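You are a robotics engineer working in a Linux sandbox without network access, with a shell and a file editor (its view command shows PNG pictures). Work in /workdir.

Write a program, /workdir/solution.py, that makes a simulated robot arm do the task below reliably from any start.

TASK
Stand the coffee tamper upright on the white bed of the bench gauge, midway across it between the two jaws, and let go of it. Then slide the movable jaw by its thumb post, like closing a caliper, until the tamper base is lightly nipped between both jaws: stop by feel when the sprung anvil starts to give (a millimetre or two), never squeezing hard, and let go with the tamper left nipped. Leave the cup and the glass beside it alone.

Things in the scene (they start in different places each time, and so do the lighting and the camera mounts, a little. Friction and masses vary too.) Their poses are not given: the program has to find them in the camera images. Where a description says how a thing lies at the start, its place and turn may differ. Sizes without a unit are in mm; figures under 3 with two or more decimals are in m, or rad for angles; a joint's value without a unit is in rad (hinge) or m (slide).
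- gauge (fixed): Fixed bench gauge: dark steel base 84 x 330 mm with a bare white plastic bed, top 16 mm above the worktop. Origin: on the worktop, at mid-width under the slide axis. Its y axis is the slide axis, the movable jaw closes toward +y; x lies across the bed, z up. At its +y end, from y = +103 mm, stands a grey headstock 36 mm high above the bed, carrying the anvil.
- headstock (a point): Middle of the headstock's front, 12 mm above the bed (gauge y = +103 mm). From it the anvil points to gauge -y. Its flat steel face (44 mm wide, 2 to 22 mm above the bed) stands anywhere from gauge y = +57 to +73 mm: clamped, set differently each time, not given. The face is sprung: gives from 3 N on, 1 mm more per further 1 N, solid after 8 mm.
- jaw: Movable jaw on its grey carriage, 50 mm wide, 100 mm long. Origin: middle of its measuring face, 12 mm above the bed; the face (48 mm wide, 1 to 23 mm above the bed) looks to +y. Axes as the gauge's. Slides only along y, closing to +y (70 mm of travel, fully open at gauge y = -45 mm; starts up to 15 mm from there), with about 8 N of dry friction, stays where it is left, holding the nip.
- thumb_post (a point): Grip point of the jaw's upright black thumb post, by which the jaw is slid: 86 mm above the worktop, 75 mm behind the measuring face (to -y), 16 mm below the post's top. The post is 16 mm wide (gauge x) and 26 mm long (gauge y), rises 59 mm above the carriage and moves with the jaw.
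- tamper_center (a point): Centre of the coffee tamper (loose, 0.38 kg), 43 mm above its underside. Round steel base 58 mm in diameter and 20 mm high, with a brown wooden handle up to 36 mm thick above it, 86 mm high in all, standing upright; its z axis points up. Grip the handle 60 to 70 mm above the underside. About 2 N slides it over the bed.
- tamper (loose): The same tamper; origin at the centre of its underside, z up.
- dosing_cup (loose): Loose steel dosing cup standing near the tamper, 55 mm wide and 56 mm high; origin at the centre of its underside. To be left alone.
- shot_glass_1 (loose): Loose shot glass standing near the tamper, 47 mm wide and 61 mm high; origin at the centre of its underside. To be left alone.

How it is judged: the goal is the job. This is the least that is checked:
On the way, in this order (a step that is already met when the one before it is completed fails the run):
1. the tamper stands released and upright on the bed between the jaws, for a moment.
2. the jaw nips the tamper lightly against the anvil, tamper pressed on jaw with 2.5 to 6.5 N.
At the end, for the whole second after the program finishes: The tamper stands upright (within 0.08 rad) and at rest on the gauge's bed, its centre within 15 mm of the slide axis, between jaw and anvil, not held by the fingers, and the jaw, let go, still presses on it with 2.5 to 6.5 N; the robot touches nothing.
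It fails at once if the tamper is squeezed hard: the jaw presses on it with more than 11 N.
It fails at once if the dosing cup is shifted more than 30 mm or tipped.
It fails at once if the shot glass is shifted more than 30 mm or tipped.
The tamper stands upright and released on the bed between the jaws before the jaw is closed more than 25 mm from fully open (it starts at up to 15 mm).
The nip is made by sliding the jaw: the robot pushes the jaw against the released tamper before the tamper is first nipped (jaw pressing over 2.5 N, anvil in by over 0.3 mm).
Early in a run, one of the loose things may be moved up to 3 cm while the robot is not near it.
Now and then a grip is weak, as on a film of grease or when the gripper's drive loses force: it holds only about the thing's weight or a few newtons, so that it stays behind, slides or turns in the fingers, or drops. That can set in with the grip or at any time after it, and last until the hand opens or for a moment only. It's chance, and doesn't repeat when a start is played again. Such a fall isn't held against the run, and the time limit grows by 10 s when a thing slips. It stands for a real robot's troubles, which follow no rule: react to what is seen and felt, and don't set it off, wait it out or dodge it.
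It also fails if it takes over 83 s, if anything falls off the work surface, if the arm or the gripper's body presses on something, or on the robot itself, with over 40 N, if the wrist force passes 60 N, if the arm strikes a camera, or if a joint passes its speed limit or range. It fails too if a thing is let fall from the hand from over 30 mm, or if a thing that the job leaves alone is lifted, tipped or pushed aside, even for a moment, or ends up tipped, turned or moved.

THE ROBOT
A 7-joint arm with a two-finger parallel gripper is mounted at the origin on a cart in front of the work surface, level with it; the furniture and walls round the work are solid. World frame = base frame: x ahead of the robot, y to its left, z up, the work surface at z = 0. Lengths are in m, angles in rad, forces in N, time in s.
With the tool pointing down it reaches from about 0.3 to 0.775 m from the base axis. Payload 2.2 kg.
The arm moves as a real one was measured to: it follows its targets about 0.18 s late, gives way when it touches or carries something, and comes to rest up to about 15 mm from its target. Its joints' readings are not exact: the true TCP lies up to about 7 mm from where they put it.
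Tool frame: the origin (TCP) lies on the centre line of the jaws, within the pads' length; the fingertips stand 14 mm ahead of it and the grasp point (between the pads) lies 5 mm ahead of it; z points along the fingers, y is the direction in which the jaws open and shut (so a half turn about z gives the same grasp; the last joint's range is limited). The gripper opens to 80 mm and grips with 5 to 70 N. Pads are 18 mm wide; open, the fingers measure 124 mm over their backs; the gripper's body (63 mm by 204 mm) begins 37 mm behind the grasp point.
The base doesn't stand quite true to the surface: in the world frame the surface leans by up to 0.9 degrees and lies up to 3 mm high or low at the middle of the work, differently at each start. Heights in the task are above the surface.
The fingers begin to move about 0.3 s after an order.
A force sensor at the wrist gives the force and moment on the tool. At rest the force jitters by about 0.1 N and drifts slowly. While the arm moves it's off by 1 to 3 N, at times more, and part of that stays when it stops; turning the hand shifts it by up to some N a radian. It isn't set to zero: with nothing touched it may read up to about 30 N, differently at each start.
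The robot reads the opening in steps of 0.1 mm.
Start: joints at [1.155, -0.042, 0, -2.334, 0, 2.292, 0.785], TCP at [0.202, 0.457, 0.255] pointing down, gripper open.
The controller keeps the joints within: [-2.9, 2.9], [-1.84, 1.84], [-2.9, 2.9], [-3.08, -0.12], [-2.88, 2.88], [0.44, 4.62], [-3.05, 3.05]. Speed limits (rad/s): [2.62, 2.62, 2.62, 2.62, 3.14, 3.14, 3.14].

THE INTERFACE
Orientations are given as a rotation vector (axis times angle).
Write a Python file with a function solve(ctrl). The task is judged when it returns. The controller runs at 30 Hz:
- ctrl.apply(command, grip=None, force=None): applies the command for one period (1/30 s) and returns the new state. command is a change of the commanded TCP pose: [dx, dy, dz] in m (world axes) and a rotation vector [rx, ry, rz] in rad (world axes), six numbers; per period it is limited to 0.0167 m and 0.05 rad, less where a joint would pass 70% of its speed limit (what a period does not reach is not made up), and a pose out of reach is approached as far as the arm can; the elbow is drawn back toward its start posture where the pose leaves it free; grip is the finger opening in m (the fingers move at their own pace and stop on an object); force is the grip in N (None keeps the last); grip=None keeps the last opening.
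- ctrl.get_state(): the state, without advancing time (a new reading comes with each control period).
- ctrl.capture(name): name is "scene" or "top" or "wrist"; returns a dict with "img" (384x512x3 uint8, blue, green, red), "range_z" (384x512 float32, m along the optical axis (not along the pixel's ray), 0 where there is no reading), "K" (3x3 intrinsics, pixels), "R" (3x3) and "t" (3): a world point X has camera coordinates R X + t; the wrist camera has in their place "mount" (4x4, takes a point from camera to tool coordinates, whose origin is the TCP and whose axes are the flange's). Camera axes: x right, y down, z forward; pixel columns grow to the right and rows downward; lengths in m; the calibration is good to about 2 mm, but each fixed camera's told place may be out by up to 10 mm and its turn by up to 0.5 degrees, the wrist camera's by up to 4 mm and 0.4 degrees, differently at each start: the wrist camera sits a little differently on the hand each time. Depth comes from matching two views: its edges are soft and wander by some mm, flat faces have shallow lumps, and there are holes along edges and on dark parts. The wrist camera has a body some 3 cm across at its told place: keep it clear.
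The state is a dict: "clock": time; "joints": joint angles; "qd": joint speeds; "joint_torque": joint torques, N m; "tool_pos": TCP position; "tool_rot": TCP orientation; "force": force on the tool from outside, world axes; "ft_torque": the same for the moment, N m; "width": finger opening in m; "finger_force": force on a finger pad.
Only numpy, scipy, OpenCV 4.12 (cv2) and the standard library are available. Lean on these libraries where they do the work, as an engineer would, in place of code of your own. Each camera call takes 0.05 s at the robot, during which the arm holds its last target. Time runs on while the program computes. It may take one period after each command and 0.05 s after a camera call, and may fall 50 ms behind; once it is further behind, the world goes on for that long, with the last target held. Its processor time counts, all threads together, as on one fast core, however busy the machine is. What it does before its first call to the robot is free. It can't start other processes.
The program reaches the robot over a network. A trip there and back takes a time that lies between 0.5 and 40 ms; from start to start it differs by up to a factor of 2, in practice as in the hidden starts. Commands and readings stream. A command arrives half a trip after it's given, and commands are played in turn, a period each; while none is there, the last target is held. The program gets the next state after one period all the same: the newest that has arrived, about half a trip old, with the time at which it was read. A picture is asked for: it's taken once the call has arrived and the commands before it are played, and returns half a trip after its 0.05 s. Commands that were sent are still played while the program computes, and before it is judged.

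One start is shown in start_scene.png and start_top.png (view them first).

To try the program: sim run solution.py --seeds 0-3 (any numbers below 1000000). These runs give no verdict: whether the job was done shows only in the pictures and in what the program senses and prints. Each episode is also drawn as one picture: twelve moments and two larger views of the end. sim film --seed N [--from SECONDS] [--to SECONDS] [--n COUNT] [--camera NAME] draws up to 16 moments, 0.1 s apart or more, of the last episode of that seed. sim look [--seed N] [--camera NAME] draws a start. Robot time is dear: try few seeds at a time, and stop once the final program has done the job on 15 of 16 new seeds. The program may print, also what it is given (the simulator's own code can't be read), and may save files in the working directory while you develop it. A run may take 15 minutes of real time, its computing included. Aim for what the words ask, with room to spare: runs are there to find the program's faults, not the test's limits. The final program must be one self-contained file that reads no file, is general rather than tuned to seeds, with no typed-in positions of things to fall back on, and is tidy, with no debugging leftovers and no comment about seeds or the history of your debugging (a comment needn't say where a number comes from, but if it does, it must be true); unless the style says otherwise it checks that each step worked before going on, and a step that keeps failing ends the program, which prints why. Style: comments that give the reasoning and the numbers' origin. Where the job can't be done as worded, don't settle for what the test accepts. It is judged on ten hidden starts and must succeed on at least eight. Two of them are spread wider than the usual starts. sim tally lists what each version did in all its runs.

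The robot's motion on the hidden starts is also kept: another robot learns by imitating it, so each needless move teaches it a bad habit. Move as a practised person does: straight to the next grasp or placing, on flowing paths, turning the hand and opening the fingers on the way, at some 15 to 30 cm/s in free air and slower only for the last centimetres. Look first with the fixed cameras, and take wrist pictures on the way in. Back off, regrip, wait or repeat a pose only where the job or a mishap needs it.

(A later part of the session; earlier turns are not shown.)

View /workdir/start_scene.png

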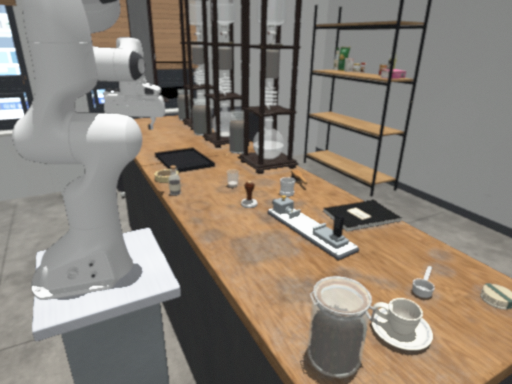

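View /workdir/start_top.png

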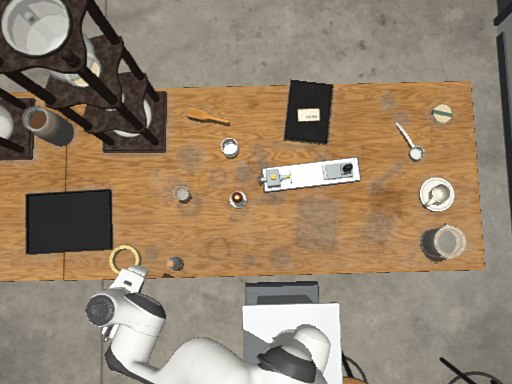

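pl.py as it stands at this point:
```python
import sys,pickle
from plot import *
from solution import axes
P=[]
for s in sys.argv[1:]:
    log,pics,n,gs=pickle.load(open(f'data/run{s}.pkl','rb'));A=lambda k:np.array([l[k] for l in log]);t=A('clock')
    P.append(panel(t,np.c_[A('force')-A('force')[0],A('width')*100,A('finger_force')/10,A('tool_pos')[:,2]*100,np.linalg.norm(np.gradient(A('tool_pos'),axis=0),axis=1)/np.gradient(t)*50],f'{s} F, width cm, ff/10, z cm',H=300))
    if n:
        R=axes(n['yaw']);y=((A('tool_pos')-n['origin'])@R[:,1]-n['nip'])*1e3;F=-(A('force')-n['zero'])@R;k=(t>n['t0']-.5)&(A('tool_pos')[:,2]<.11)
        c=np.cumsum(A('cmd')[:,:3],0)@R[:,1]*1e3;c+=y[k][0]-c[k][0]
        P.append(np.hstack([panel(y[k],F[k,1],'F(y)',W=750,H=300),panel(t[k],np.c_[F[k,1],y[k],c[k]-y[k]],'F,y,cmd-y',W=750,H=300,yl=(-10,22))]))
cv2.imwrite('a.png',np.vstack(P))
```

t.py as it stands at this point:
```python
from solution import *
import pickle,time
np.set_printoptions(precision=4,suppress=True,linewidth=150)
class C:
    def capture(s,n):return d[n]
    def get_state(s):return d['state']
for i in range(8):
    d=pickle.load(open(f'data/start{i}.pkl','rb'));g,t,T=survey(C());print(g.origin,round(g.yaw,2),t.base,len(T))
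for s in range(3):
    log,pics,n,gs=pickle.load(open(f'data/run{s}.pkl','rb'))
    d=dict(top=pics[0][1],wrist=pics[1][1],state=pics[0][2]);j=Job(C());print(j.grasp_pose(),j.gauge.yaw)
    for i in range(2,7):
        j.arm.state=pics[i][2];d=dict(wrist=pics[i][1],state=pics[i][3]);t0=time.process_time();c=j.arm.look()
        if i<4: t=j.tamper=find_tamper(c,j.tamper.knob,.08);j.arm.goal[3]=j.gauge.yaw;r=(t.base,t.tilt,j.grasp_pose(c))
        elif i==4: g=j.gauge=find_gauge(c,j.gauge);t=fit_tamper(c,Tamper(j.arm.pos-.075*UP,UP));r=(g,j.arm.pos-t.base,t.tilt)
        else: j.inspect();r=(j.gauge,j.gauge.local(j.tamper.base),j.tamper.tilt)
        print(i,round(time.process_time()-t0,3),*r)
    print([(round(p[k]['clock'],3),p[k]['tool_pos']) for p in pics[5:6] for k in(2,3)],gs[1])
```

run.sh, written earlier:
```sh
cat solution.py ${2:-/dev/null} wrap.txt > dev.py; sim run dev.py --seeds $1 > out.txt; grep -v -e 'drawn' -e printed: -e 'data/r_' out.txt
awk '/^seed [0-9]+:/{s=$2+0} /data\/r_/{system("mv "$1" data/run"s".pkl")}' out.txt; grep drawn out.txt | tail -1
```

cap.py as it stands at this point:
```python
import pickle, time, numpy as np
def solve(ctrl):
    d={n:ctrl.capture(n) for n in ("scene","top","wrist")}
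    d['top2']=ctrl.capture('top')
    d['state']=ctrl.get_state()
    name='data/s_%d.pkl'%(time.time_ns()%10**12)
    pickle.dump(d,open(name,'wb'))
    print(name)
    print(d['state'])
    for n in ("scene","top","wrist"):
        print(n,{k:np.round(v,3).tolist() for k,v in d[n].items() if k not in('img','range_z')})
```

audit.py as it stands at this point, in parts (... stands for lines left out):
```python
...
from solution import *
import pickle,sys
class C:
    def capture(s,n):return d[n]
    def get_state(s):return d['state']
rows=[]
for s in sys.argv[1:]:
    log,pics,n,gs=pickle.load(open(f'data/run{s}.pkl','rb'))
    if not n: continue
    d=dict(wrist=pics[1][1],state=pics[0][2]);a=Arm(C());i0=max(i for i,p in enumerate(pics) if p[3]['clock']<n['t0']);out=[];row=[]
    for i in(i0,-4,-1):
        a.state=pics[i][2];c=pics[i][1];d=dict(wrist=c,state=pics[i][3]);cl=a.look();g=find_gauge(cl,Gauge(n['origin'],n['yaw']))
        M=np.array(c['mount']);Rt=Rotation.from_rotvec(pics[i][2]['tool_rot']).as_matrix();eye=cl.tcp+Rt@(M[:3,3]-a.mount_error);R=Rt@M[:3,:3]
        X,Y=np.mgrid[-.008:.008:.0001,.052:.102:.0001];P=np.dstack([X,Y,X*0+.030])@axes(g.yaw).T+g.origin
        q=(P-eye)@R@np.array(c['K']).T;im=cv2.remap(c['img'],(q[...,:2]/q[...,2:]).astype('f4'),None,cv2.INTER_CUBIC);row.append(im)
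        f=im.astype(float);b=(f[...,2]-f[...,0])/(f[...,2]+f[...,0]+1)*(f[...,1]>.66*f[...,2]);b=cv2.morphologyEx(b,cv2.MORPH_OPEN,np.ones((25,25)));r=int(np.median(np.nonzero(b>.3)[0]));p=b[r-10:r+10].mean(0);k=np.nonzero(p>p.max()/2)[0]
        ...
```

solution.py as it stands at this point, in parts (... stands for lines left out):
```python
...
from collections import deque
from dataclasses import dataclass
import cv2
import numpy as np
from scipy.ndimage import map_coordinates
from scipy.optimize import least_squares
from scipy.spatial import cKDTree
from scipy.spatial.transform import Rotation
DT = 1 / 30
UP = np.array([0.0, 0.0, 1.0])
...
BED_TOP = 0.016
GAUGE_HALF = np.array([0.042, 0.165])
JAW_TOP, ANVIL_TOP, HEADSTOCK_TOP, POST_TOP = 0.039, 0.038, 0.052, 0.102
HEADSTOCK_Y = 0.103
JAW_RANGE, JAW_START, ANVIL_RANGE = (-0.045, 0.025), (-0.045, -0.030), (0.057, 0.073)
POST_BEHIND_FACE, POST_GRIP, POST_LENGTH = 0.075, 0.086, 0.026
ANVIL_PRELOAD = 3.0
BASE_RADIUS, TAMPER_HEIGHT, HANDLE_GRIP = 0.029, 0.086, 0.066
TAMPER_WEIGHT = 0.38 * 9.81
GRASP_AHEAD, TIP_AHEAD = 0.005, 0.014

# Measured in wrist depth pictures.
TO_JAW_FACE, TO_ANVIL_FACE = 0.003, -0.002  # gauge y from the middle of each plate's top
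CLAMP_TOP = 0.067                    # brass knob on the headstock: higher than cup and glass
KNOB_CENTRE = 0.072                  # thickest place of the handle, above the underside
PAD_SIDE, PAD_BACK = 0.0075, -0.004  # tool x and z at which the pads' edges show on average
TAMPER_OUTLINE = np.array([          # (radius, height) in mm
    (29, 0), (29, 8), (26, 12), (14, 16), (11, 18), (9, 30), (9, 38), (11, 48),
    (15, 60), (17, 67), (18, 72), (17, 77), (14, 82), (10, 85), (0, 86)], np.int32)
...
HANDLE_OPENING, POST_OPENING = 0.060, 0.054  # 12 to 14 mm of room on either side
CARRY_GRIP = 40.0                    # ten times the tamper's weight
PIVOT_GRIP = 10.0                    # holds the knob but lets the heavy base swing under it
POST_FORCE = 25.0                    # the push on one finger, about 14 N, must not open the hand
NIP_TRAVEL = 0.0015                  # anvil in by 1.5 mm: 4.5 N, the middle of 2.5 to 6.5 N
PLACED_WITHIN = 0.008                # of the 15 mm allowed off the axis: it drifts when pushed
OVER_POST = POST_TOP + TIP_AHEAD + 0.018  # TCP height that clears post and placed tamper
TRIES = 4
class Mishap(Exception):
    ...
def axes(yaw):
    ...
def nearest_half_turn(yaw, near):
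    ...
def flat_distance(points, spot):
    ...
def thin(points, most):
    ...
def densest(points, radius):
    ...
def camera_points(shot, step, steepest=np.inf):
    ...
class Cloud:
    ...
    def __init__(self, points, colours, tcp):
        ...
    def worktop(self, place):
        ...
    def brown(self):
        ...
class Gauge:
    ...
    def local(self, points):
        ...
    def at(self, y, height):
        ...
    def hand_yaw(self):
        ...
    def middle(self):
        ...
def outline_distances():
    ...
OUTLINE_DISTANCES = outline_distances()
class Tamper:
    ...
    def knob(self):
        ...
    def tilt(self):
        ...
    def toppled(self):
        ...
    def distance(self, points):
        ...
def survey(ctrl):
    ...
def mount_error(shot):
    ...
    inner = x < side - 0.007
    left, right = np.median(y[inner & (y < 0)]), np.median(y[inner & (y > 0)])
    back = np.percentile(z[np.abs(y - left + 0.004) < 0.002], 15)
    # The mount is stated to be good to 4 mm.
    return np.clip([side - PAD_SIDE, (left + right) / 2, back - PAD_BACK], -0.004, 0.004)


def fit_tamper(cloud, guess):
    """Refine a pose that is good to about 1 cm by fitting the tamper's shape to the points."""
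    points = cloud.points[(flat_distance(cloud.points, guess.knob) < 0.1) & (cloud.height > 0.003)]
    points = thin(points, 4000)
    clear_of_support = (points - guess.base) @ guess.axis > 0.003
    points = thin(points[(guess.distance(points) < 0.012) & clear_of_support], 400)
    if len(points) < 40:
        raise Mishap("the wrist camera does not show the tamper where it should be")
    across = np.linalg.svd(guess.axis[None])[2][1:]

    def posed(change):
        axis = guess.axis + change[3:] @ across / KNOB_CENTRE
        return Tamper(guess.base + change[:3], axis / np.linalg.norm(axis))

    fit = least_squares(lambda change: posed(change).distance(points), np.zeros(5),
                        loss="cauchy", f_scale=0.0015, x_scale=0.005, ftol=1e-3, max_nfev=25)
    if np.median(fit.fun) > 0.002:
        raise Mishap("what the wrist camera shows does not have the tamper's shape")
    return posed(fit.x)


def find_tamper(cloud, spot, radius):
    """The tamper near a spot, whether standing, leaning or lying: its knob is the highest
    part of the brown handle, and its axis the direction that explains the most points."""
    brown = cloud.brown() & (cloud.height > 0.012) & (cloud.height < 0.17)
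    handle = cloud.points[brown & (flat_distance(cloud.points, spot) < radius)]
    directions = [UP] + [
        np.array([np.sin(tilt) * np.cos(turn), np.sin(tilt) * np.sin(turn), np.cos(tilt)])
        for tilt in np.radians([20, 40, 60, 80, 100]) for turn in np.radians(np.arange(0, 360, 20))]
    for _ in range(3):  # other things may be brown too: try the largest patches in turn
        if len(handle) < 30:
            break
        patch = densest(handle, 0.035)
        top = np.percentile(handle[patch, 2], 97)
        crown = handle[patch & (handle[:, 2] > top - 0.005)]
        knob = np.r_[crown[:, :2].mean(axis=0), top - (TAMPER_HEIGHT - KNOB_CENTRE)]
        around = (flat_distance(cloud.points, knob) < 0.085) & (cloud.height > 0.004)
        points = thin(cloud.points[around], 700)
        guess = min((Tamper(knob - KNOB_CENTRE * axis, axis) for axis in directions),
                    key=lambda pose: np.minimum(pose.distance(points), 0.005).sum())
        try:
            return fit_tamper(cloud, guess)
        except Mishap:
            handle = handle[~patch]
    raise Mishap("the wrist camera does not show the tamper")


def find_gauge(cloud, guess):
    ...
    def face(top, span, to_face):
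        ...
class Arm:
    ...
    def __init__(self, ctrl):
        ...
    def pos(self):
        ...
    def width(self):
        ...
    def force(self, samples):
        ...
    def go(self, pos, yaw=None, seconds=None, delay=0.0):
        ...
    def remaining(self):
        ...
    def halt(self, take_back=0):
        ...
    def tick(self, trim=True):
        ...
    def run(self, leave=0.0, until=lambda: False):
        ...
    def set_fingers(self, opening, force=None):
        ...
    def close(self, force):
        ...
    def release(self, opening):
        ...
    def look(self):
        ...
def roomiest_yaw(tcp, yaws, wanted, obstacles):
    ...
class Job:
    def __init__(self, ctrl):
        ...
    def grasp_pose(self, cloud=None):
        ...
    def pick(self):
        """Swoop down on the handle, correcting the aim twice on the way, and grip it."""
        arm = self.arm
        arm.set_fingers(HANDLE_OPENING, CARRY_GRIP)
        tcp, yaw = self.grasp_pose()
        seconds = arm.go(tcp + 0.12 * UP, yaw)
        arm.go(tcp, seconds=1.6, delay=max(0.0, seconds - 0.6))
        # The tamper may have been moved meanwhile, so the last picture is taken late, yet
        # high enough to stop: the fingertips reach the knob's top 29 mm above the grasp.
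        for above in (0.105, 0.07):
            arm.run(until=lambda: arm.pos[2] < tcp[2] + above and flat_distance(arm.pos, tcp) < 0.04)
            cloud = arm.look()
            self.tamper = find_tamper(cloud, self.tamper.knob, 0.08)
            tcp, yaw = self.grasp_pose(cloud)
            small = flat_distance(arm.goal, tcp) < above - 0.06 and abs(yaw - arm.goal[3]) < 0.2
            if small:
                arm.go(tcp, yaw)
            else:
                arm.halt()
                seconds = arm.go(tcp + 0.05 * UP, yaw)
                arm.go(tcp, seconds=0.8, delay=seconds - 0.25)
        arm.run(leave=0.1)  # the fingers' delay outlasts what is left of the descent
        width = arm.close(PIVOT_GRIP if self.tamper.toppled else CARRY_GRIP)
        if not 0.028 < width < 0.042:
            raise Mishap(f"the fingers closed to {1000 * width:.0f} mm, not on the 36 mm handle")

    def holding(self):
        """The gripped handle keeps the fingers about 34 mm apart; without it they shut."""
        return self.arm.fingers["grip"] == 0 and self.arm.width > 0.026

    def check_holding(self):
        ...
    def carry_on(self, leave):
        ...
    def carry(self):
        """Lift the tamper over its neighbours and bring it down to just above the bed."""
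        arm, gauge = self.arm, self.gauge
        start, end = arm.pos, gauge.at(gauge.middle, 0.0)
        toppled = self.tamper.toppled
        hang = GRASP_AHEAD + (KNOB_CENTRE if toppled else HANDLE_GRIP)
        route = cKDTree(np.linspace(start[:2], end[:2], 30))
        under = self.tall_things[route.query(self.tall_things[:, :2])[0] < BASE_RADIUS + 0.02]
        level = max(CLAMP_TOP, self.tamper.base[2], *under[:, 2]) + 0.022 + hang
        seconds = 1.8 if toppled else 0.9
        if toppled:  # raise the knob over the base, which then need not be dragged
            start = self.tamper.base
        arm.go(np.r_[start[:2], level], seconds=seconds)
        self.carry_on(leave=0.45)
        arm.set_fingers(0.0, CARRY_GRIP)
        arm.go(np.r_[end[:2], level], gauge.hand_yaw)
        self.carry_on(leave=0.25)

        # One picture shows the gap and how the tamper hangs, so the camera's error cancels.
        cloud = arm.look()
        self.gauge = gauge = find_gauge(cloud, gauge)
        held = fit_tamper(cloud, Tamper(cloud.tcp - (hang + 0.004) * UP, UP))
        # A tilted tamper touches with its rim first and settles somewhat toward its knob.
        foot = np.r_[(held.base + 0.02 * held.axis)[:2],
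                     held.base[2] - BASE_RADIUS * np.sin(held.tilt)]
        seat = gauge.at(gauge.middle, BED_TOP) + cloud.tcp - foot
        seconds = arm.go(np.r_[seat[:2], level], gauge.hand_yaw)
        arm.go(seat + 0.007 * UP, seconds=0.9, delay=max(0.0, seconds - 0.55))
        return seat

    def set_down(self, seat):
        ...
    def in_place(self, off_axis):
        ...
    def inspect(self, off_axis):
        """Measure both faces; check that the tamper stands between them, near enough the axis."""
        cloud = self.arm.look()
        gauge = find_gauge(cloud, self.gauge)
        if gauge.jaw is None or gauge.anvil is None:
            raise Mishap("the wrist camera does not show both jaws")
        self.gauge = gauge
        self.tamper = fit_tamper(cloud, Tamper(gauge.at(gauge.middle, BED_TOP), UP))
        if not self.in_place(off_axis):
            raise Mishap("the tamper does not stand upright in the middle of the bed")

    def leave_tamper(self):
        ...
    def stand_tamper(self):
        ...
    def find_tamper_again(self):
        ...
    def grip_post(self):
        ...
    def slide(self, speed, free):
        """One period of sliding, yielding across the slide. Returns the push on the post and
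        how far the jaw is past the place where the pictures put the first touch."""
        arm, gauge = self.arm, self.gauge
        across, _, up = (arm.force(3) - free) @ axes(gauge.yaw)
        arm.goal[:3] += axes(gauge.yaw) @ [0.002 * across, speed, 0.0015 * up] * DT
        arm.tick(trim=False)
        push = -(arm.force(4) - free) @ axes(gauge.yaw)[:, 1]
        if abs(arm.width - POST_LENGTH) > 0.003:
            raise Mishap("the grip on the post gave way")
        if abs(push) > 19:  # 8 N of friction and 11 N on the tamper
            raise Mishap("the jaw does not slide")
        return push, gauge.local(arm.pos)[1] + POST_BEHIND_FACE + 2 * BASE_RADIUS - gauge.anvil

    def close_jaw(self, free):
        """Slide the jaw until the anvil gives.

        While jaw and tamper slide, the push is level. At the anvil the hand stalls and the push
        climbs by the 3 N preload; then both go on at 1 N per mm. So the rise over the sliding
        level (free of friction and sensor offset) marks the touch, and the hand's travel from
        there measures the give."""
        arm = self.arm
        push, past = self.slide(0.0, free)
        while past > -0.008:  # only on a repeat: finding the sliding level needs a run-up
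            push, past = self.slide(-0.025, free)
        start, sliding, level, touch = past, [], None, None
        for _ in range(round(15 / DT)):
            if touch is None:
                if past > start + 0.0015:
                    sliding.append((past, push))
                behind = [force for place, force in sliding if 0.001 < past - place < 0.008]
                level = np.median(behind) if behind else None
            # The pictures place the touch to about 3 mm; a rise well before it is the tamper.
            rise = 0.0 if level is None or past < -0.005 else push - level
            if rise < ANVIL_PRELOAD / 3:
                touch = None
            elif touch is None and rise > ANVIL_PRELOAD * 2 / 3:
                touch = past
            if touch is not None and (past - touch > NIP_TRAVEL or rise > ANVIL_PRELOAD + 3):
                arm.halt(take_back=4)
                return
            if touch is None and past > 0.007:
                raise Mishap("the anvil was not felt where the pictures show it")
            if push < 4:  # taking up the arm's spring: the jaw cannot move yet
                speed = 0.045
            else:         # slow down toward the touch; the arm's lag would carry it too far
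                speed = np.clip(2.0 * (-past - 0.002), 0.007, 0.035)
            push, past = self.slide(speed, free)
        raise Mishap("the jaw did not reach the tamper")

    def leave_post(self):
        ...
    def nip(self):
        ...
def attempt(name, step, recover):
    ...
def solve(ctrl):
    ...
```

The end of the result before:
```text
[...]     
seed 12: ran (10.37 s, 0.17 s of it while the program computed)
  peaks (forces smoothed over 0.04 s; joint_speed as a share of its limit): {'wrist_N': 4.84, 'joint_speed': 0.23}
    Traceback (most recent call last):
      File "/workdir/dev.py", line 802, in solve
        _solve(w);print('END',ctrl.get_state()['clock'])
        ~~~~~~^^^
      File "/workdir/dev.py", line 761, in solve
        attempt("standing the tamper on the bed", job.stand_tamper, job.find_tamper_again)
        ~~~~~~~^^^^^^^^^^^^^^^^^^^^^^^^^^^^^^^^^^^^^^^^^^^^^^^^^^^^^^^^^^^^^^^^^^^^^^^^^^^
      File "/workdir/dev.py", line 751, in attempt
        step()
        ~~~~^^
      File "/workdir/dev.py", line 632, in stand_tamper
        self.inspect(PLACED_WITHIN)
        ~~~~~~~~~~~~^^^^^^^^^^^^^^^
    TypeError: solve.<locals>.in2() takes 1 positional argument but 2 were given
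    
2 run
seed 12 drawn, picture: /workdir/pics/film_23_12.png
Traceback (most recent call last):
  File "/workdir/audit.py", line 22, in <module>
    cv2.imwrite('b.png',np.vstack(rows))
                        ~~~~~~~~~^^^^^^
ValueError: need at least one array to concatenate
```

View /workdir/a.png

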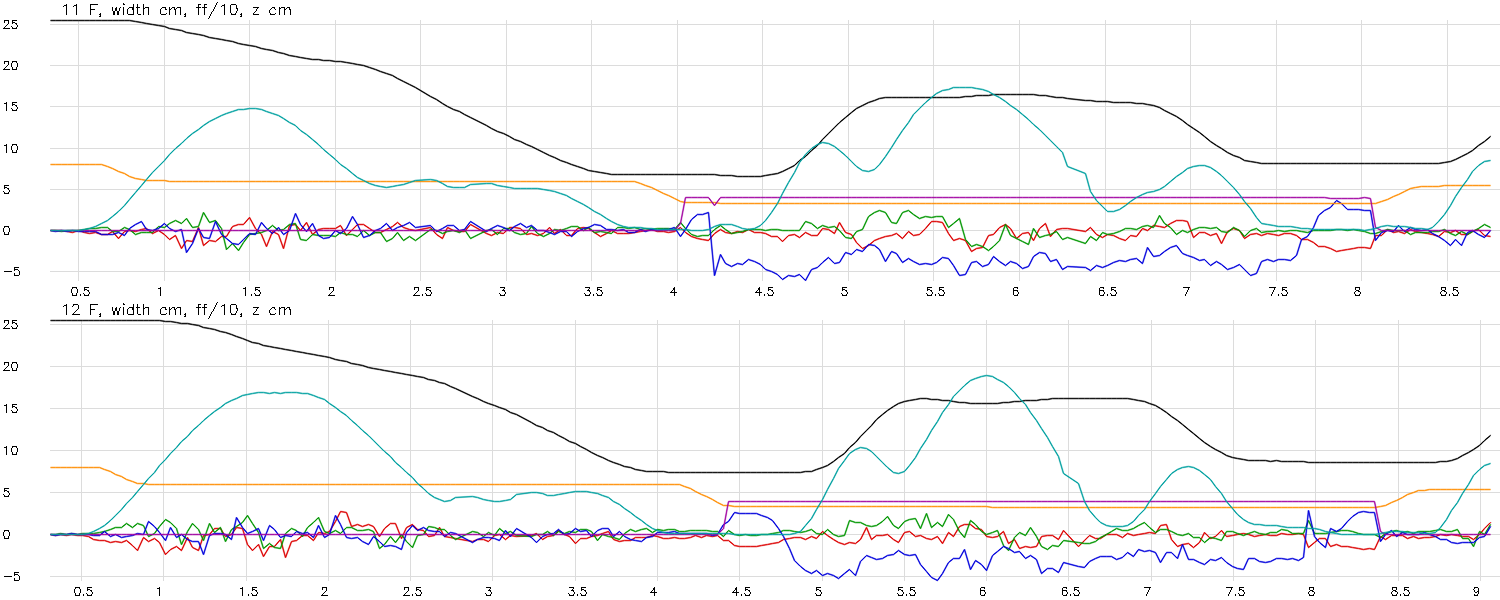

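```bash
cd /workdir; sed -i 's/def in2(s,\*\*k)/def in2(s,*a,**k)/; s/ins(s,\*\*k)/ins(s,*a,**k)/' wrap.txt; python - <<'E'
s=open('solution.py').read()
def R(a,b):
    global s
    assert s.count(a)==1,a
    s=s.replace(a,b)
R('''"""The gripped handle keeps the fingers about 34 mm apart; without it they shut."""''','''"""Even if it has slid to its 18 mm neck, the handle keeps the fingers from shutting."""''')
R("self.arm.width > 0.026","self.arm.width > 0.014")
R("if not 0.028 < width < 0.042:","if not self.holding() or width > 0.044:")
R('''def fit_tamper(cloud, guess):
    """Refine a pose that is good to about 1 cm by fitting the tamper's shape to the points."""
    points = cloud.points[(flat_distance(cloud.points, guess.knob) < 0.1) & (cloud.height > 0.003)]
    points = thin(points, 4000)
''','''def fit_tamper(cloud, guesses):
    """Fit the tamper's shape to the points, starting from the guess that explains the most of
    them. That guess has to be good to about 1 cm."""
    near = (flat_distance(cloud.points, guesses[0].knob) < 0.085) & (cloud.height > 0.004)
    points = thin(cloud.points[near], 4000)
    guess = min(guesses, key=lambda pose: np.minimum(pose.distance(thin(points, 700)), 0.005).sum())
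''')
R('''        around = (flat_distance(cloud.points, knob) < 0.085) & (cloud.height > 0.004)
        points = thin(cloud.points[around], 700)
        guess = min((Tamper(knob - KNOB_CENTRE * axis, axis) for axis in directions),
                    key=lambda pose: np.minimum(pose.distance(points), 0.005).sum())
        try:
            return fit_tamper(cloud, guess)
''','''        try:
            return fit_tamper(cloud, [Tamper(knob - KNOB_CENTRE * way, way) for way in directions])
''')
R("part of the brown handle, and its axis the direction that explains the most points.","part of the brown handle, and from there the axis is tried in all directions.")
R("held = fit_tamper(cloud, Tamper(cloud.tcp - (hang + 0.004) * UP, UP))","slips = np.arange(-0.020, 0.016, 0.005)\n        held = fit_tamper(cloud, [Tamper(cloud.tcp - (hang + slip) * UP, UP) for slip in slips])")
R("fit_tamper(cloud, Tamper(gauge.at(gauge.middle, BED_TOP), UP))","fit_tamper(cloud, [Tamper(gauge.at(gauge.middle, BED_TOP), UP)])")
open('solution.py','w').write(s)
E
wc -l solution.py; sh run.sh 11-12 inject2.txt; python pl.py 11 12; python audit.py 11 12
```

View /workdir/a.png

```text
765 solution.py
seed 11: ran (28.39 s, 0.17 s of it while the program computed)
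  peaks (forces smoothed over 0.04 s; joint_speed as a share of its limit): {'wrist_N': 13.54, 'joint_speed': 0.23}
      inspect t=8.8 [ 3.2 12.4 15.7] tilt 0.025 mid 13.5 yaw -0.32
      INJECT weak post 14.2333 0.002663378770006837
    nipping the tamper, try 1: the grip on the post gave way
      inspect t=16.2 [ 2.6 31.1 15.5] tilt 0.020 mid 30.0 yaw -0.32
      inspect t=25.7 [ 2.8 32.7 15.4] tilt 0.016 mid 31.8 yaw -0.32
    Done: the tamper stands nipped in the gauge.
    END 25.7167
      final look: give 1.42 gap 57.86
    AUDIT give [0.75, 1.3, 1.04] gap [57.59, 57.75, 57.66]
seed 12: ran (29.07 s, 0.23 s of it while the program computed)
  peaks (forces smoothed over 0.04 s; joint_speed as a share of its limit): {'wrist_N': 13.26, 'joint_speed': 0.23}
      inspect t=9.2 [ 2.5  9.7 15.4] tilt 0.021 mid 10.2 yaw -0.21
      INJECT weak post 14.9833 0.002755935909793221
    nipping the tamper, try 1: the grip on the post gave way
      inspect t=16.9 [ 4.  31.8 15.4] tilt 0.020 mid 31.5 yaw -0.21
      inspect t=26.3 [ 4.3 34.3 15.2] tilt 0.017 mid 33.9 yaw -0.21
    Done: the tamper stands nipped in the gauge.
    END 26.3417
      final look: give 2.10 gap 56.46
    AUDIT give [3.9, 3.94, 4.06] gap [56.9, 57.09, 56.7]
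2 run
seed 12 drawn, picture: /workdir/pics/film_25_12.png
11 band 12.40  give after release 1.33, 1.3 s later 1.05
12 band 12.99  give after release 1.45, 1.3 s later 1.52
```

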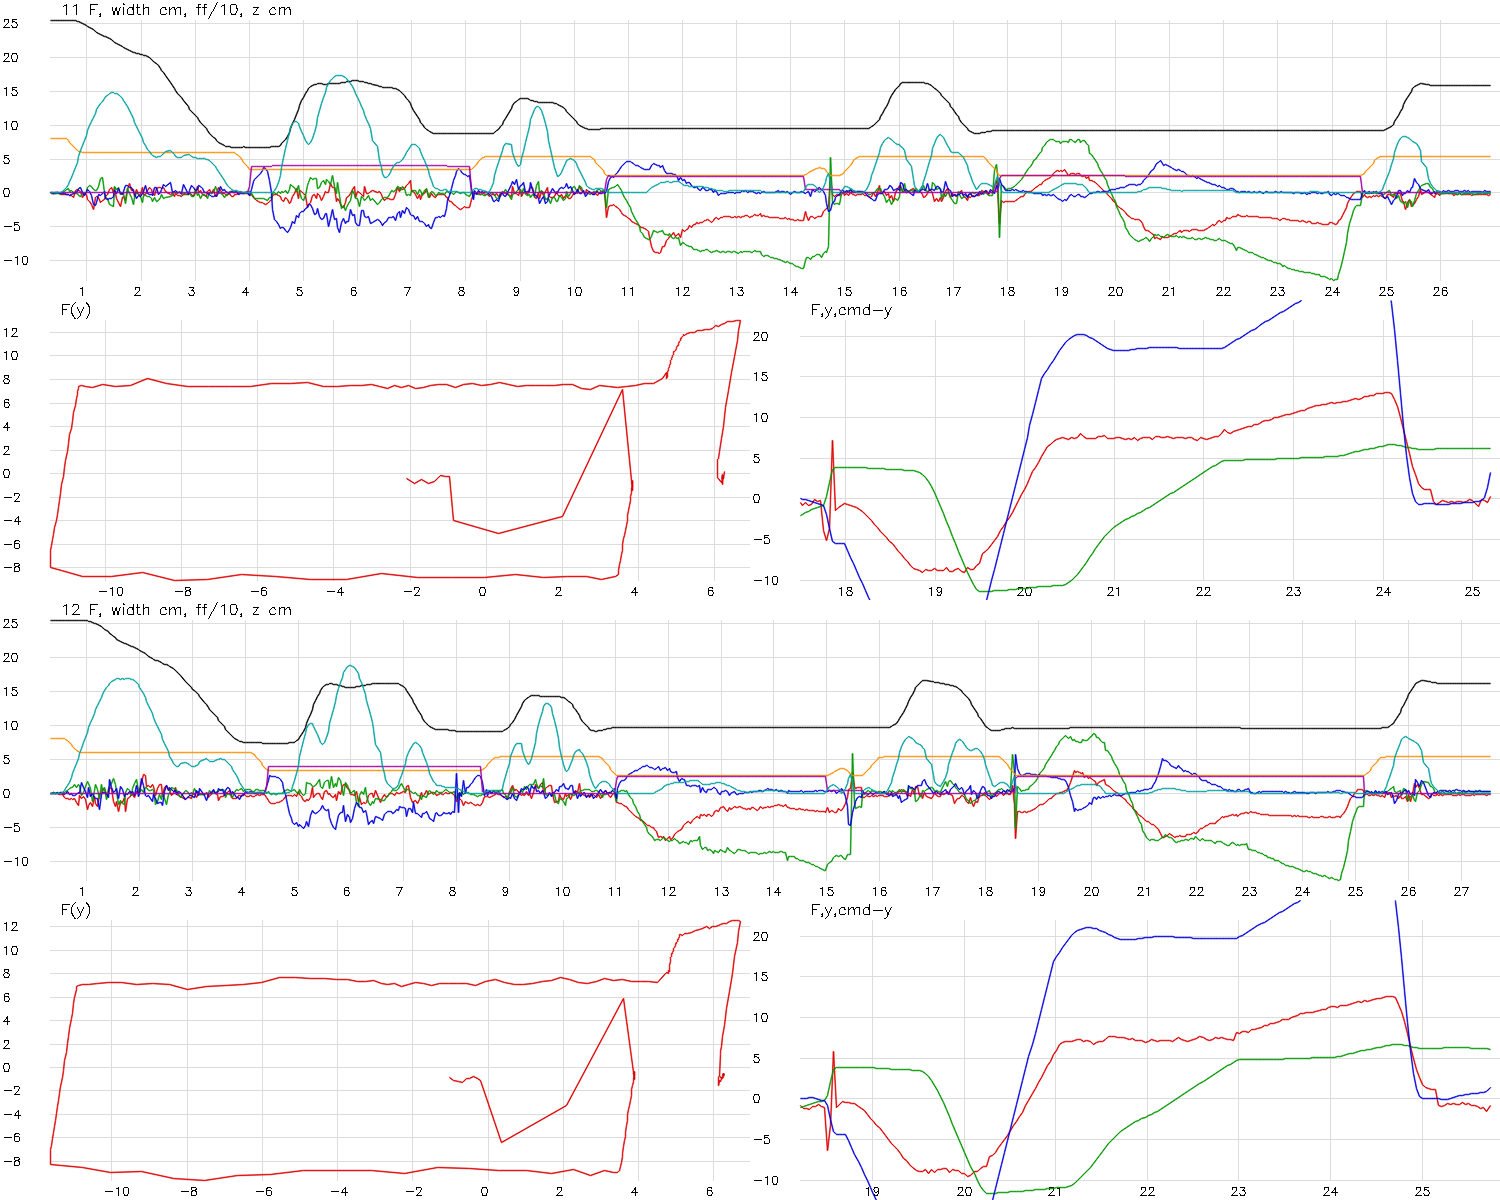

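```bash
cd /workdir; cat > t.py <<'E'
from solution import *
import pickle
np.set_printoptions(precision=1,suppress=True)
for s in range(3,13):
    log,pics,n,gs=pickle.load(open(f'data/run{s}.pkl','rb'));G=[Gauge(**g) for g in gs];r=G[-1];o=[]
    for i in(-5,-4,-3):
        g=G[i];b,a=pics[i][2:];dt=a['clock']-b['clock'];v=(a['tool_pos']-b['tool_pos'])@axes(r.yaw)/dt
        o.append('dt %.3f v %s jaw %s anv %.1f'%(dt,(v*1e3).round(),(r.local(g.at(g.jaw,0))-[0,r.jaw,0])*1e3,(r.local(g.at(g.anvil,0))[1]-r.anvil)*1e3))
    print(s,' | '.join(o[:2]))
E
python t.py
```

```text
Traceback (most recent call last):
  File "/workdir/t.py", line 7, in <module>
    g=G[i];b,a=pics[i][2:];dt=a['clock']-b['clock'];v=(a['tool_pos']-b['tool_pos'])@axes(r.yaw)/dt
      ~^^^
IndexError: list index out of range
```

```bash
cd /workdir; cat > t.py <<'E'
from solution import *
import pickle
np.set_printoptions(precision=1,suppress=True)
class C:
    def capture(s,n):return d[n]
    def get_state(s):return d['state']
for s in range(3,13):
    log,pics,n,gs=pickle.load(open(f'data/run{s}.pkl','rb'));d=dict(wrist=pics[1][1],state=pics[0][2]);A=Arm(C());o=[]
    for i in(-1,-5,-4):
        b,a=pics[i][2:];A.state=b;d=dict(wrist=pics[i][1],state=a);g=find_gauge(A.look(),Gauge(n['origin'],n['yaw']))
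        if i==-1:r=g;continue
        dt=a['clock']-b['clock'];v=(a['tool_pos']-b['tool_pos'])@axes(r.yaw)/dt
        o.append('dt %.3f v %s jaw %s anv %.1f'%(dt,(v*1e3).round(),(r.local(g.at(g.jaw,0))-[0,r.jaw,0])*1e3,(r.local(g.at(g.anvil,0))[1]-r.anvil)*1e3))
    print(s,' | '.join(o[:2]))
E
python t.py
```

```text
3 dt 0.058 v [ 11. -14. 141.] jaw [  1.1 -40.9   0.2] anv -0.4 | dt 0.058 v [-30. 102.  -3.] jaw [-0.4 -0.5 -0.2] anv -0.8
4 dt 0.058 v [ 11.  -4. 148.] jaw [  0.5 -48.2   0.3] anv -0.6 | dt 0.058 v [-13.  86.  16.] jaw [-0.3 -0.  -0.2] anv -0.4
5 dt 0.058 v [ 11.  -7. 145.] jaw [  0.4 -40.4   0.7] anv -0.1 | dt 0.058 v [-13.  91.   3.] jaw [-0.2 -0.3 -0.2] anv -0.2
6 dt 0.067 v [  8. -10. 146.] jaw [  0.9 -51.7   1.5] anv 0.0 | dt 0.067 v [-26. 101. -16.] jaw [-0.8  0.4 -0.4] anv 0.5
7 dt 0.058 v [ 12.  -6. 143.] jaw [  0.9 -37.2   0.1] anv -0.1 | dt 0.058 v [-11.  95.  12.] jaw [-0.2 -0.3 -0.2] anv -0.0
8 dt 0.067 v [ 11.  -4. 117.] jaw [  1.1 -53.7   1. ] anv -0.3 | dt 0.058 v [-29. 105.  -3.] jaw [-0.4 -0.3 -0.2] anv -0.0
9 dt 0.067 v [  3. -15. 124.] jaw [  1.3 -43.2   1.1] anv 0.1 | dt 0.058 v [-25. 114.  -5.] jaw [-0.5 -0.2 -0.3] anv -0.3
10 dt 0.067 v [ 11. -12. 127.] jaw [  0.7 -52.    1.4] anv -1.5 | dt 0.067 v [ -6. 104.   2.] jaw [-0.4 -0.  -0.1] anv -0.2
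11 dt 0.058 v [-5. 99. -2.] jaw [-0.3 -2.7 -0.2] anv -1.9 | dt 0.058 v [-15.  93. -10.] jaw [-0.4 -0.7 -0.3] anv -0.5
12 dt 0.058 v [-22. 101. -11.] jaw [-0.2 -2.6 -0.3] anv -2.2 | dt 0.067 v [-19.  91. -12.] jaw [-0.5  0.2 -0.4] anv -0.1
```

```bash
cd /workdir; python - <<'E'
s=open('solution.py').read()
def R(a,b):
    global s
    assert s.count(a)==1,a
    s=s.replace(a,b)
R("= 0.003, -0.002","= 0.004, -0.002")
R("past > 0.007:","past > 0.009:")
R("past < -0.005 else","past < -0.004 else")
R("# The pictures place the touch to about 3 mm; a rise well before it is the tamper.","# The touch is felt 1 to 5 mm past the pictured place; an early rise is the tamper.")
R("(-past - 0.002)","(-past - 0.001)")
R("abs(push) > 19:  # 8 N of friction and 11 N on the tamper","abs(push) > 18:  # less 8 N of friction, that is nearly the 11 N the tamper may get")
open('solution.py','w').write(s)
E
sed -n '470,770p' solution.py; sh run.sh 100-103; python audit.py 100 101 102 103
```

```text
    for points, margin in obstacles:
        near = (flat_distance(points, tcp) < 0.15) & (points[:, 2] > tcp[2] - TIP_AHEAD - margin)
        points = thin(points[near], 500) - tcp
        if len(points) < 4:
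            continue
        cos, sin = np.cos(yaws)[:, None], np.sin(yaws)[:, None]
        x, y = cos * points[:, 0] + sin * points[:, 1], cos * points[:, 1] - sin * points[:, 0]
        for centre, half_x, half_y, underside in parts:
            gap = np.maximum(np.abs(x - centre) - half_x, np.abs(y) - half_y)
            gap = np.maximum(gap, underside - points[:, 2])
            gap = np.partition(gap, 3, axis=1)[:, 3]    # the nearest three may be strays
            cost += np.maximum(margin - gap, 0) / 0.004  # 4 mm of margin is worth a radian
    return yaws[cost.argmin()]


# ------------------------------------------------------------------------------- the job

class Job:
    def __init__(self, ctrl):
        self.gauge, self.tamper, self.tall_things = survey(ctrl)
        self.arm = Arm(ctrl)

    def grasp_pose(self, cloud=None):
        """TCP and yaw for taking the tamper from above."""
        tamper = self.tamper
        wanted = self.gauge.hand_yaw if cloud is None else self.arm.goal[3]
        if not tamper.toppled:
            grasp = tamper.base + HANDLE_GRIP * tamper.axis
            yaws = self.gauge.hand_yaw + np.radians(np.arange(-90, 91, 5))
        else:  # pinch the knob across the handle, so that it can swing upright
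            grasp = tamper.knob
            heading = np.arctan2(tamper.axis[1], tamper.axis[0])
            yaws = nearest_half_turn(heading, wanted) + np.radians(np.arange(-15, 16, 5))
            wanted = yaws.mean()
        tcp = grasp + GRASP_AHEAD * UP
        obstacles = [(self.tall_things, 0.025)]  # the top camera's error
        if cloud is not None:
            others = thin(cloud.points[cloud.height > 0.008], 6000)
            obstacles.append((others[tamper.distance(others) > 0.012], 0.008))
        return tcp, roomiest_yaw(tcp, yaws, wanted, obstacles)

    def pick(self):
        """Swoop down on the handle, correcting the aim twice on the way, and grip it."""
        arm = self.arm
        arm.set_fingers(HANDLE_OPENING, CARRY_GRIP)
        tcp, yaw = self.grasp_pose()
        seconds = arm.go(tcp + 0.12 * UP, yaw)
        arm.go(tcp, seconds=1.6, delay=max(0.0, seconds - 0.6))
        # The tamper may have been moved meanwhile, so the last picture is taken late, yet
        # high enough to stop: the fingertips reach the knob's top 29 mm above the grasp.
        for above in (0.105, 0.07):
            arm.run(until=lambda: arm.pos[2] < tcp[2] + above and flat_distance(arm.pos, tcp) < 0.04)
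            cloud = arm.look()
            self.tamper = find_tamper(cloud, self.tamper.knob, 0.08)
            tcp, yaw = self.grasp_pose(cloud)
            small = flat_distance(arm.goal, tcp) < above - 0.06 and abs(yaw - arm.goal[3]) < 0.2
            if small:
                arm.go(tcp, yaw)
            else:
                arm.halt()
                seconds = arm.go(tcp + 0.05 * UP, yaw)
                arm.go(tcp, seconds=0.8, delay=seconds - 0.25)
        arm.run(leave=0.1)  # the fingers' delay outlasts what is left of the descent
        width = arm.close(PIVOT_GRIP if self.tamper.toppled else CARRY_GRIP)
        if not self.holding() or width > 0.044:
            raise Mishap(f"the fingers closed to {1000 * width:.0f} mm, not on the 36 mm handle")

    def holding(self):
        """Even if it has slid to its 18 mm neck, the handle keeps the fingers from shutting."""
        return self.arm.fingers["grip"] == 0 and self.arm.width > 0.014

    def check_holding(self):
        if not self.holding():
            raise Mishap("the tamper slipped out of the fingers")

    def carry_on(self, leave):
        """Play the strokes while the handle stays between the fingers."""
        self.arm.run(leave, until=lambda: not self.holding())
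        self.check_holding()

    def carry(self):
        """Lift the tamper over its neighbours and bring it down to just above the bed."""
        arm, gauge = self.arm, self.gauge
        start, end = arm.pos, gauge.at(gauge.middle, 0.0)
        toppled = self.tamper.toppled
        hang = GRASP_AHEAD + (KNOB_CENTRE if toppled else HANDLE_GRIP)
        route = cKDTree(np.linspace(start[:2], end[:2], 30))
        under = self.tall_things[route.query(self.tall_things[:, :2])[0] < BASE_RADIUS + 0.02]
        level = max(CLAMP_TOP, self.tamper.base[2], *under[:, 2]) + 0.022 + hang
        seconds = 1.8 if toppled else 0.9
        if toppled:  # raise the knob over the base, which then need not be dragged
            start = self.tamper.base
        arm.go(np.r_[start[:2], level], seconds=seconds)
        self.carry_on(leave=0.45)
        arm.set_fingers(0.0, CARRY_GRIP)
        arm.go(np.r_[end[:2], level], gauge.hand_yaw)
        self.carry_on(leave=0.25)

        # One picture shows the gap and how the tamper hangs, so the camera's error cancels.
        cloud = arm.look()
        self.gauge = gauge = find_gauge(cloud, gauge)
        slips = np.arange(-0.020, 0.016, 0.005)
        held = fit_tamper(cloud, [Tamper(cloud.tcp - (hang + slip) * UP, UP) for slip in slips])
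        # A tilted tamper touches with its rim first and settles somewhat toward its knob.
        foot = np.r_[(held.base + 0.02 * held.axis)[:2],
                     held.base[2] - BASE_RADIUS * np.sin(held.tilt)]
        seat = gauge.at(gauge.middle, BED_TOP) + cloud.tcp - foot
        seconds = arm.go(np.r_[seat[:2], level], gauge.hand_yaw)
        arm.go(seat + 0.007 * UP, seconds=0.9, delay=max(0.0, seconds - 0.55))
        return seat

    def set_down(self, seat):
        """Creep down until the bed has taken the tamper's weight, and let go."""
        arm = self.arm
        self.carry_on(leave=0.25)
        carried = arm.force(30)[2]
        for _ in range(75):
            arm.goal[2] -= 0.018 * DT
            arm.tick(trim=(True, True, False))
            self.check_holding()
            borne = arm.force(3)[2] - carried
            # The reading is noisy in motion: away from the bed it takes more to count.
            if borne > TAMPER_WEIGHT * (0.8 if arm.pos[2] < seat[2] + 0.003 else 1.5):
                arm.halt()
                arm.release(POST_OPENING)
                return
        raise Mishap("the bed was not felt under the tamper")

    def in_place(self, off_axis):
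        """Whether the tamper, as last seen, stands upright on the bed in the middle of the gap."""
        x, y, z = self.gauge.local(self.tamper.base)
        return (abs(x) < off_axis and abs(y - self.gauge.middle) < 0.010
                and abs(z - BED_TOP) < 0.004 and self.tamper.tilt < 0.08)

    def inspect(self, off_axis):
        """Measure both faces; check that the tamper stands between them, near enough the axis."""
        cloud = self.arm.look()
        gauge = find_gauge(cloud, self.gauge)
        if gauge.jaw is None or gauge.anvil is None:
            raise Mishap("the wrist camera does not show both jaws")
        self.gauge = gauge
        self.tamper = fit_tamper(cloud, [Tamper(gauge.at(gauge.middle, BED_TOP), UP)])
        if not self.in_place(off_axis):
            raise Mishap("the tamper does not stand upright in the middle of the bed")

    def leave_tamper(self):
        """Start on the arc to the post; return once the camera is high enough to see both jaws."""
        arm, gauge = self.arm, self.gauge
        arm.go(np.r_[arm.pos[:2], gauge.origin[2] + OVER_POST], seconds=0.6)
        if gauge.jaw is not None:
            arm.go(gauge.at(gauge.jaw - POST_BEHIND_FACE, OVER_POST), delay=0.35)
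        arm.run(until=lambda: arm.pos[2] > gauge.origin[2] + POST_TOP + 0.005)

    def stand_tamper(self):
        if self.in_place(PLACED_WITHIN):  # it slipped out and landed just right
            self.arm.go(self.gauge.at(self.gauge.middle, OVER_POST), self.gauge.hand_yaw)
            self.arm.run()
        else:
            self.pick()
            self.set_down(self.carry())
            self.leave_tamper()
        self.inspect(PLACED_WITHIN)

    def find_tamper_again(self):
        """After a mishap: let go (low down, if still holding on), rise and look for the tamper."""
        arm = self.arm
        arm.halt()
        if self.holding():
            carried = arm.force(15)[2]
            while arm.force(3)[2] < carried + 1.5 * TAMPER_WEIGHT and arm.goal[2] > 0.02:
                arm.goal[2] -= 0.04 * DT
                arm.tick(trim=(True, True, False))
            arm.release(HANDLE_OPENING)
        arm.set_fingers(HANDLE_OPENING)
        spot = arm.pos
        for height in (0.19, 0.30):  # the second view is wider, in case it has rolled
            arm.go(np.r_[spot[:2], height])
            arm.run()
            last = None
            for _ in range(8):  # it may still be rocking or rolling: two pictures must agree
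                for _ in range(5):
                    arm.tick()
                try:
                    self.tamper = find_tamper(arm.look(), spot, 0.3)
                except Mishap:
                    continue
                if last is not None and np.linalg.norm(self.tamper.knob - last) < 0.003:
                    return
                last = self.tamper.knob
        raise Mishap("the tamper was not found at rest again")

    def grip_post(self):
        """Take the post; returns the force reading of the free hand."""
        arm, gauge = self.arm, self.gauge
        post = gauge.jaw - POST_BEHIND_FACE
        arm.go(gauge.at(post, OVER_POST), gauge.hand_yaw)
        arm.go(gauge.at(post, POST_GRIP + GRASP_AHEAD), seconds=0.7,
               delay=max(0.0, arm.remaining() - 0.3))
        arm.run(leave=0.05)
        free = arm.force(15)
        width = arm.close(POST_FORCE)
        if abs(width - POST_LENGTH) > 0.003:
            raise Mishap(f"the fingers closed to {1000 * width:.0f} mm, not on the 26 mm post")
        return free

    def slide(self, speed, free):
        """One period of sliding, yielding across the slide. Returns the push on the post and
        how far the jaw is past the place where the pictures put the first touch."""
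        arm, gauge = self.arm, self.gauge
        across, _, up = (arm.force(3) - free) @ axes(gauge.yaw)
        arm.goal[:3] += axes(gauge.yaw) @ [0.002 * across, speed, 0.0015 * up] * DT
        arm.tick(trim=False)
        push = -(arm.force(4) - free) @ axes(gauge.yaw)[:, 1]
        if abs(arm.width - POST_LENGTH) > 0.003:
            raise Mishap("the grip on the post gave way")
        if abs(push) > 18:  # less 8 N of friction, that is nearly the 11 N the tamper may get
            raise Mishap("the jaw does not slide")
        return push, gauge.local(arm.pos)[1] + POST_BEHIND_FACE + 2 * BASE_RADIUS - gauge.anvil

    def close_jaw(self, free):
        """Slide the jaw until the anvil gives.

        While jaw and tamper slide, the push is level. At the anvil the hand stalls and the push
        climbs by the 3 N preload; then both go on at 1 N per mm. So the rise over the sliding
        level (free of friction and sensor offset) marks the touch, and the hand's travel from
        there measures the give."""
        arm = self.arm
        push, past = self.slide(0.0, free)
        while past > -0.008:  # only on a repeat: finding the sliding level needs a run-up
            push, past = self.slide(-0.025, free)
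        start, sliding, level, touch = past, [], None, None
        for _ in range(round(15 / DT)):
            if touch is None:
                if past > start + 0.0015:
                    sliding.append((past, push))
                behind = [force for place, force in sliding if 0.001 < past - place < 0.008]
                level = np.median(behind) if behind else None
            # The touch is felt 1 to 5 mm past the pictured place; an early rise is the tamper.
            rise = 0.0 if level is None or past < -0.004 else push - level
            if rise < ANVIL_PRELOAD / 3:
                touch = None
            elif touch is None and rise > ANVIL_PRELOAD * 2 / 3:
                touch = past
            if touch is not None and (past - touch > NIP_TRAVEL or rise > ANVIL_PRELOAD + 3):
                arm.halt(take_back=4)
                return
            if touch is None and past > 0.009:
                raise Mishap("the anvil was not felt where the pictures show it")
            if push < 4:  # taking up the arm's spring: the jaw cannot move yet
                speed = 0.045
            else:         # slow down toward the touch; the arm's lag would carry it too far
                speed = np.clip(2.0 * (-past - 0.001), 0.007, 0.035)
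            push, past = self.slide(speed, free)
        raise Mishap("the jaw did not reach the tamper")

    def leave_post(self):
        """Let go of the post and withdraw to where the camera shows both jaws."""
        arm, gauge = self.arm, self.gauge
        arm.halt()
        arm.release(POST_OPENING)
        arm.go(np.r_[arm.pos[:2], gauge.origin[2] + OVER_POST + 0.02], seconds=0.8)
        arm.go(gauge.at(gauge.anvil - 0.085, OVER_POST + 0.02), delay=0.4)
        arm.run()
        self.inspect(off_axis=0.015)

    def nip(self):
        self.close_jaw(self.grip_post())
        self.leave_post()
        # The nip itself was felt. The picture gives the gap to a millimetre or so, which only
        # shows whether the jaw was knocked back on letting go.
        if self.gauge.anvil - self.gauge.jaw > 2 * BASE_RADIUS + 0.002:
            raise Mishap("the jaw did not stay against the tamper")


def attempt(name, step, recover):
    """Do a step; after a mishap recover and do it again, TRIES times in all."""
    for tried in range(1, TRIES + 1):
        try:
            if tried > 1:
                recover()
            step()
            return
        except Mishap as mishap:
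            print(f"{name}, try {tried}: {mishap}")
    raise Mishap(f"{name} failed {TRIES} times")


def solve(ctrl):
    try:
        job = Job(ctrl)
        attempt("standing the tamper on the bed", job.stand_tamper, job.find_tamper_again)
        attempt("nipping the tamper", job.nip, job.leave_post)
    except Mishap as mishap:
        print(f"Stopped: {mishap}")
    else:
        print("Done: the tamper stands nipped in the gauge.")
seed 100: ran (19.85 s, 0.17 s of it while the program computed)
  peaks (forces smoothed over 0.04 s; joint_speed as a share of its limit): {'wrist_N': 13.63, 'joint_speed': 0.21}
      inspect t=9.0 [ 2.  15.4 15.5] tilt 0.022 mid 17.7 yaw -0.31
      inspect t=17.2 [ 4.2 44.7 15.3] tilt 0.015 mid 44.8 yaw -0.31
    Done: the tamper stands nipped in the gauge.
    END 17.175
      final look: give 1.72 gap 57.41
    AUDIT give [1.16, 1.81, 1.78] gap [57.14, 57.45, 57.3]
seed 101: ran (19.72 s, 0.17 s of it while the program computed)
  peaks (forces smoothed over 0.04 s; joint_speed as a share of its limit): {'wrist_N': 13.47, 'joint_speed': 0.24}
      inspect t=9.1 [ 2.8 13.8 15.8] tilt 0.019 mid 14.8 yaw 0.08
      inspect t=17.1 [ 1.8 32.3 15.6] tilt 0.015 mid 32.6 yaw 0.08
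    Done: the tamper stands nipped in the gauge.
    END 17.05
      final look: give -0.14 gap 56.84
    AUDIT give [1.72, 1.86, 1.84] gap [56.35, 56.16, 56.64]
seed 102: ran (19.44 s, 0.17 s of it while the program computed)
  peaks (forces smoothed over 0.04 s; joint_speed as a share of its limit): {'wrist_N': 13.75, 'joint_speed': 0.27}
      inspect t=8.9 [ 3.7 14.1 15.5] tilt 0.002 mid 15.2 yaw -0.12
      inspect t=16.8 [ 3.7 40.6 15.4] tilt 0.008 mid 40.5 yaw -0.13
    Done: the tamper stands nipped in the gauge.
    END 16.775
      final look: give 1.38 gap 57.31
    AUDIT give [1.57, 1.3, 1.72] gap [57.74, 57.45, 57.75]
seed 103: ran (19.78 s, 0.17 s of it while the program computed)
  peaks (forces smoothed over 0.04 s; joint_speed as a share of its limit): {'wrist_N': 13.45, 'joint_speed': 0.3}
      inspect t=8.7 [ 2.7 13.1 15.8] tilt 0.017 mid 13.3 yaw 0.26
      inspect t=17.1 [ 4.1 43.6 15.4] tilt 0.010 mid 44.4 yaw 0.26
    Done: the tamper stands nipped in the gauge.
    END 17.1083
      final look: give 2.59 gap 56.99
    AUDIT give [1.23, 1.42, 1.15] gap [56.6, 56.56, 56.36]
4 run
seed 103 drawn, picture: /workdir/pics/film_29_103.png
100 band 12.63  give after release -17.83, 1.3 s later 1.23
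101 band 12.46  give after release 1.17, 1.3 s later 1.24
102 band 12.98  give after release 1.09, 1.3 s later 1.23
103 band 12.86  give after release 1.10, 1.3 s later -22.89
```

```bash
cd /workdir; python - <<'E'
s=open('solution.py').read()
def R(a,b):
    global s
    assert s.count(a)==1,a
    s=s.replace(a,b)
R('''            while arm.force(3)[2] < carried + 1.5 * TAMPER_WEIGHT and arm.goal[2] > 0.02:
''','''            while (self.holding() and arm.goal[2] > 0.02
                   and arm.force(3)[2] < carried + 1.5 * TAMPER_WEIGHT):
''')
R('''            small = flat_distance''','''            # A small correction blends into the descent; a large one is made above the knob.
            small = flat_distance''')
R('''        route = cKDTree''','''        # 22 mm over all that is under the route allows for the arm's sag and for some slip.
        route = cKDTree''')
R('''        arm.go(gauge.at(gauge.anvil - 0.085, OVER_POST + 0.02), delay=0.4)
''','''        # From this height the picture takes in some 13 cm ahead of the hand.
        arm.go(gauge.at(gauge.anvil - 0.085, OVER_POST + 0.02), delay=0.4)
''')
R('''        arm.goal[:3] += axes''','''        # Gains in m/s per N: with the arm's springiness, side loads fade in about a second.
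        arm.goal[:3] += axes''')
R('''class Job:
''','''class Job:
    """The steps of the job, and what is known so far of the gauge and the tamper."""

''')
open('solution.py','w').write(s)
s=open('wrap.txt').read()
R("    name='data","    w.pics[0][1]['end']=ctrl.capture('top')['img']\n    name='data")
open('wrap.txt','w').write(s)
s=open('audit.py').read()
R("r=int(np.median(np.nonzero(b>.3)[0]));","b[Y<g.anvil+.003]=0;r=int(np.median(np.nonzero(b>.3)[0]));")
R("k=np.nonzero(p>p.max()/2)[0]","k=np.nonzero(p>p.max()/2)[0];k=max(np.split(k,np.nonzero(np.diff(k)>1)[0]+1),key=len)")
open('audit.py','w').write(s)
E
python audit.py 100 103; sh run.sh 200-207 | grep -v -e AUDIT -e 'final look'; python audit.py $(seq 200 207)
```

```text
100 band 12.63  give after release 1.41, 1.3 s later 1.23
103 band 12.86  give after release 1.10, 1.3 s later 1.23
seed 200: ran (19.95 s, 0.17 s of it while the program computed)
  peaks (forces smoothed over 0.04 s; joint_speed as a share of its limit): {'wrist_N': 13.51, 'joint_speed': 0.21}
      inspect t=9.2 [ 3.  14.5 15.8] tilt 0.014 mid 14.8 yaw -0.21
      inspect t=17.2 [ 3.7 39.4 15.5] tilt 0.016 mid 39.2 yaw -0.21
    Done: the tamper stands nipped in the gauge.
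    END 17.2083
seed 201: ran (19.62 s, 0.17 s of it while the program computed)
  peaks (forces smoothed over 0.04 s; joint_speed as a share of its limit): {'wrist_N': 13.57, 'joint_speed': 0.24}
      inspect t=9.0 [ 1.8 11.3 16.1] tilt 0.008 mid 15.3 yaw 0.07
      inspect t=16.9 [ 1.5 40.8 15.8] tilt 0.004 mid 40.6 yaw 0.07
    Done: the tamper stands nipped in the gauge.
    END 16.9
seed 202: ran (19.89 s, 0.17 s of it while the program computed)
  peaks (forces smoothed over 0.04 s; joint_speed as a share of its limit): {'wrist_N': 13.51, 'joint_speed': 0.38}
      inspect t=9.4 [ 1.5  8.3 15.8] tilt 0.012 mid 12.0 yaw 0.15
      inspect t=17.2 [ 1.2 34.5 15.7] tilt 0.010 mid 34.2 yaw 0.15
    Done: the tamper stands nipped in the gauge.
    END 17.1583
seed 203: ran (19.97 s, 0.16 s of it while the program computed)
  peaks (forces smoothed over 0.04 s; joint_speed as a share of its limit): {'wrist_N': 13.87, 'joint_speed': 0.53}
      inspect t=9.4 [ 3.1 14.6 15.5] tilt 0.020 mid 14.7 yaw -0.17
      inspect t=17.2 [ 2.5 33.3 15.3] tilt 0.019 mid 33.2 yaw -0.18
    Done: the tamper stands nipped in the gauge.
    END 17.2333
seed 204: ran (19.78 s, 0.17 s of it while the program computed)
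  peaks (forces smoothed over 0.04 s; joint_speed as a share of its limit): {'wrist_N': 13.57, 'joint_speed': 0.47}
      inspect t=9.3 [ 0.8  9.2 16. ] tilt 0.004 mid 7.5 yaw -0.17
      inspect t=17.1 [ 2.8 29.  16. ] tilt 0.009 mid 28.5 yaw -0.18
    Done: the tamper stands nipped in the gauge.
    END 17.05
seed 205: ran (18.96 s, 0.16 s of it while the program computed)
  peaks (forces smoothed over 0.04 s; joint_speed as a share of its limit): {'wrist_N': 13.57, 'joint_speed': 0.26}
      inspect t=8.1 [ 2.2  9.3 16.2] tilt 0.010 mid 10.2 yaw -0.20
      inspect t=16.2 [ 0.8 35.1 16.1] tilt 0.004 mid 34.9 yaw -0.21
    Done: the tamper stands nipped in the gauge.
    END 16.2333
seed 206: ran (20.07 s, 0.17 s of it while the program computed)
  peaks (forces smoothed over 0.04 s; joint_speed as a share of its limit): {'wrist_N': 13.35, 'joint_speed': 0.27}
      inspect t=9.2 [ 1.4 10.8 15.8] tilt 0.013 mid 13.7 yaw -0.10
      inspect t=17.3 [ 5.1 44.2 15.5] tilt 0.011 mid 43.9 yaw -0.11
    Done: the tamper stands nipped in the gauge.
    END 17.3417
seed 207: ran (19.74 s, 0.17 s of it while the program computed)
  peaks (forces smoothed over 0.04 s; joint_speed as a share of its limit): {'wrist_N': 13.49, 'joint_speed': 0.22}
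      inspect t=8.7 [ 2.4 14.6 15.7] tilt 0.020 mid 16.1 yaw 0.06
      inspect t=17.0 [ 5.8 43.1 15.3] tilt 0.015 mid 43.2 yaw 0.06
    Done: the tamper stands nipped in the gauge.
    END 17.0
8 run
seed 207 drawn, picture: /workdir/pics/film_37_207.png
200 band 12.87  give after release 1.35, 1.3 s later 1.24
201 band 13.05  give after release 1.20, 1.3 s later 1.41
202 band 12.76  give after release 1.21, 1.3 s later 1.33
203 band 12.41  give after release 1.02, 1.3 s later 1.02
204 band 12.72  give after release 1.02, 1.3 s later 1.24
205 band 12.86  give after release 1.20, 1.3 s later 1.41
206 band 12.88  give after release 1.37, 1.3 s later 1.36
207 band 12.81  give after release 1.43, 1.3 s later 1.42
```

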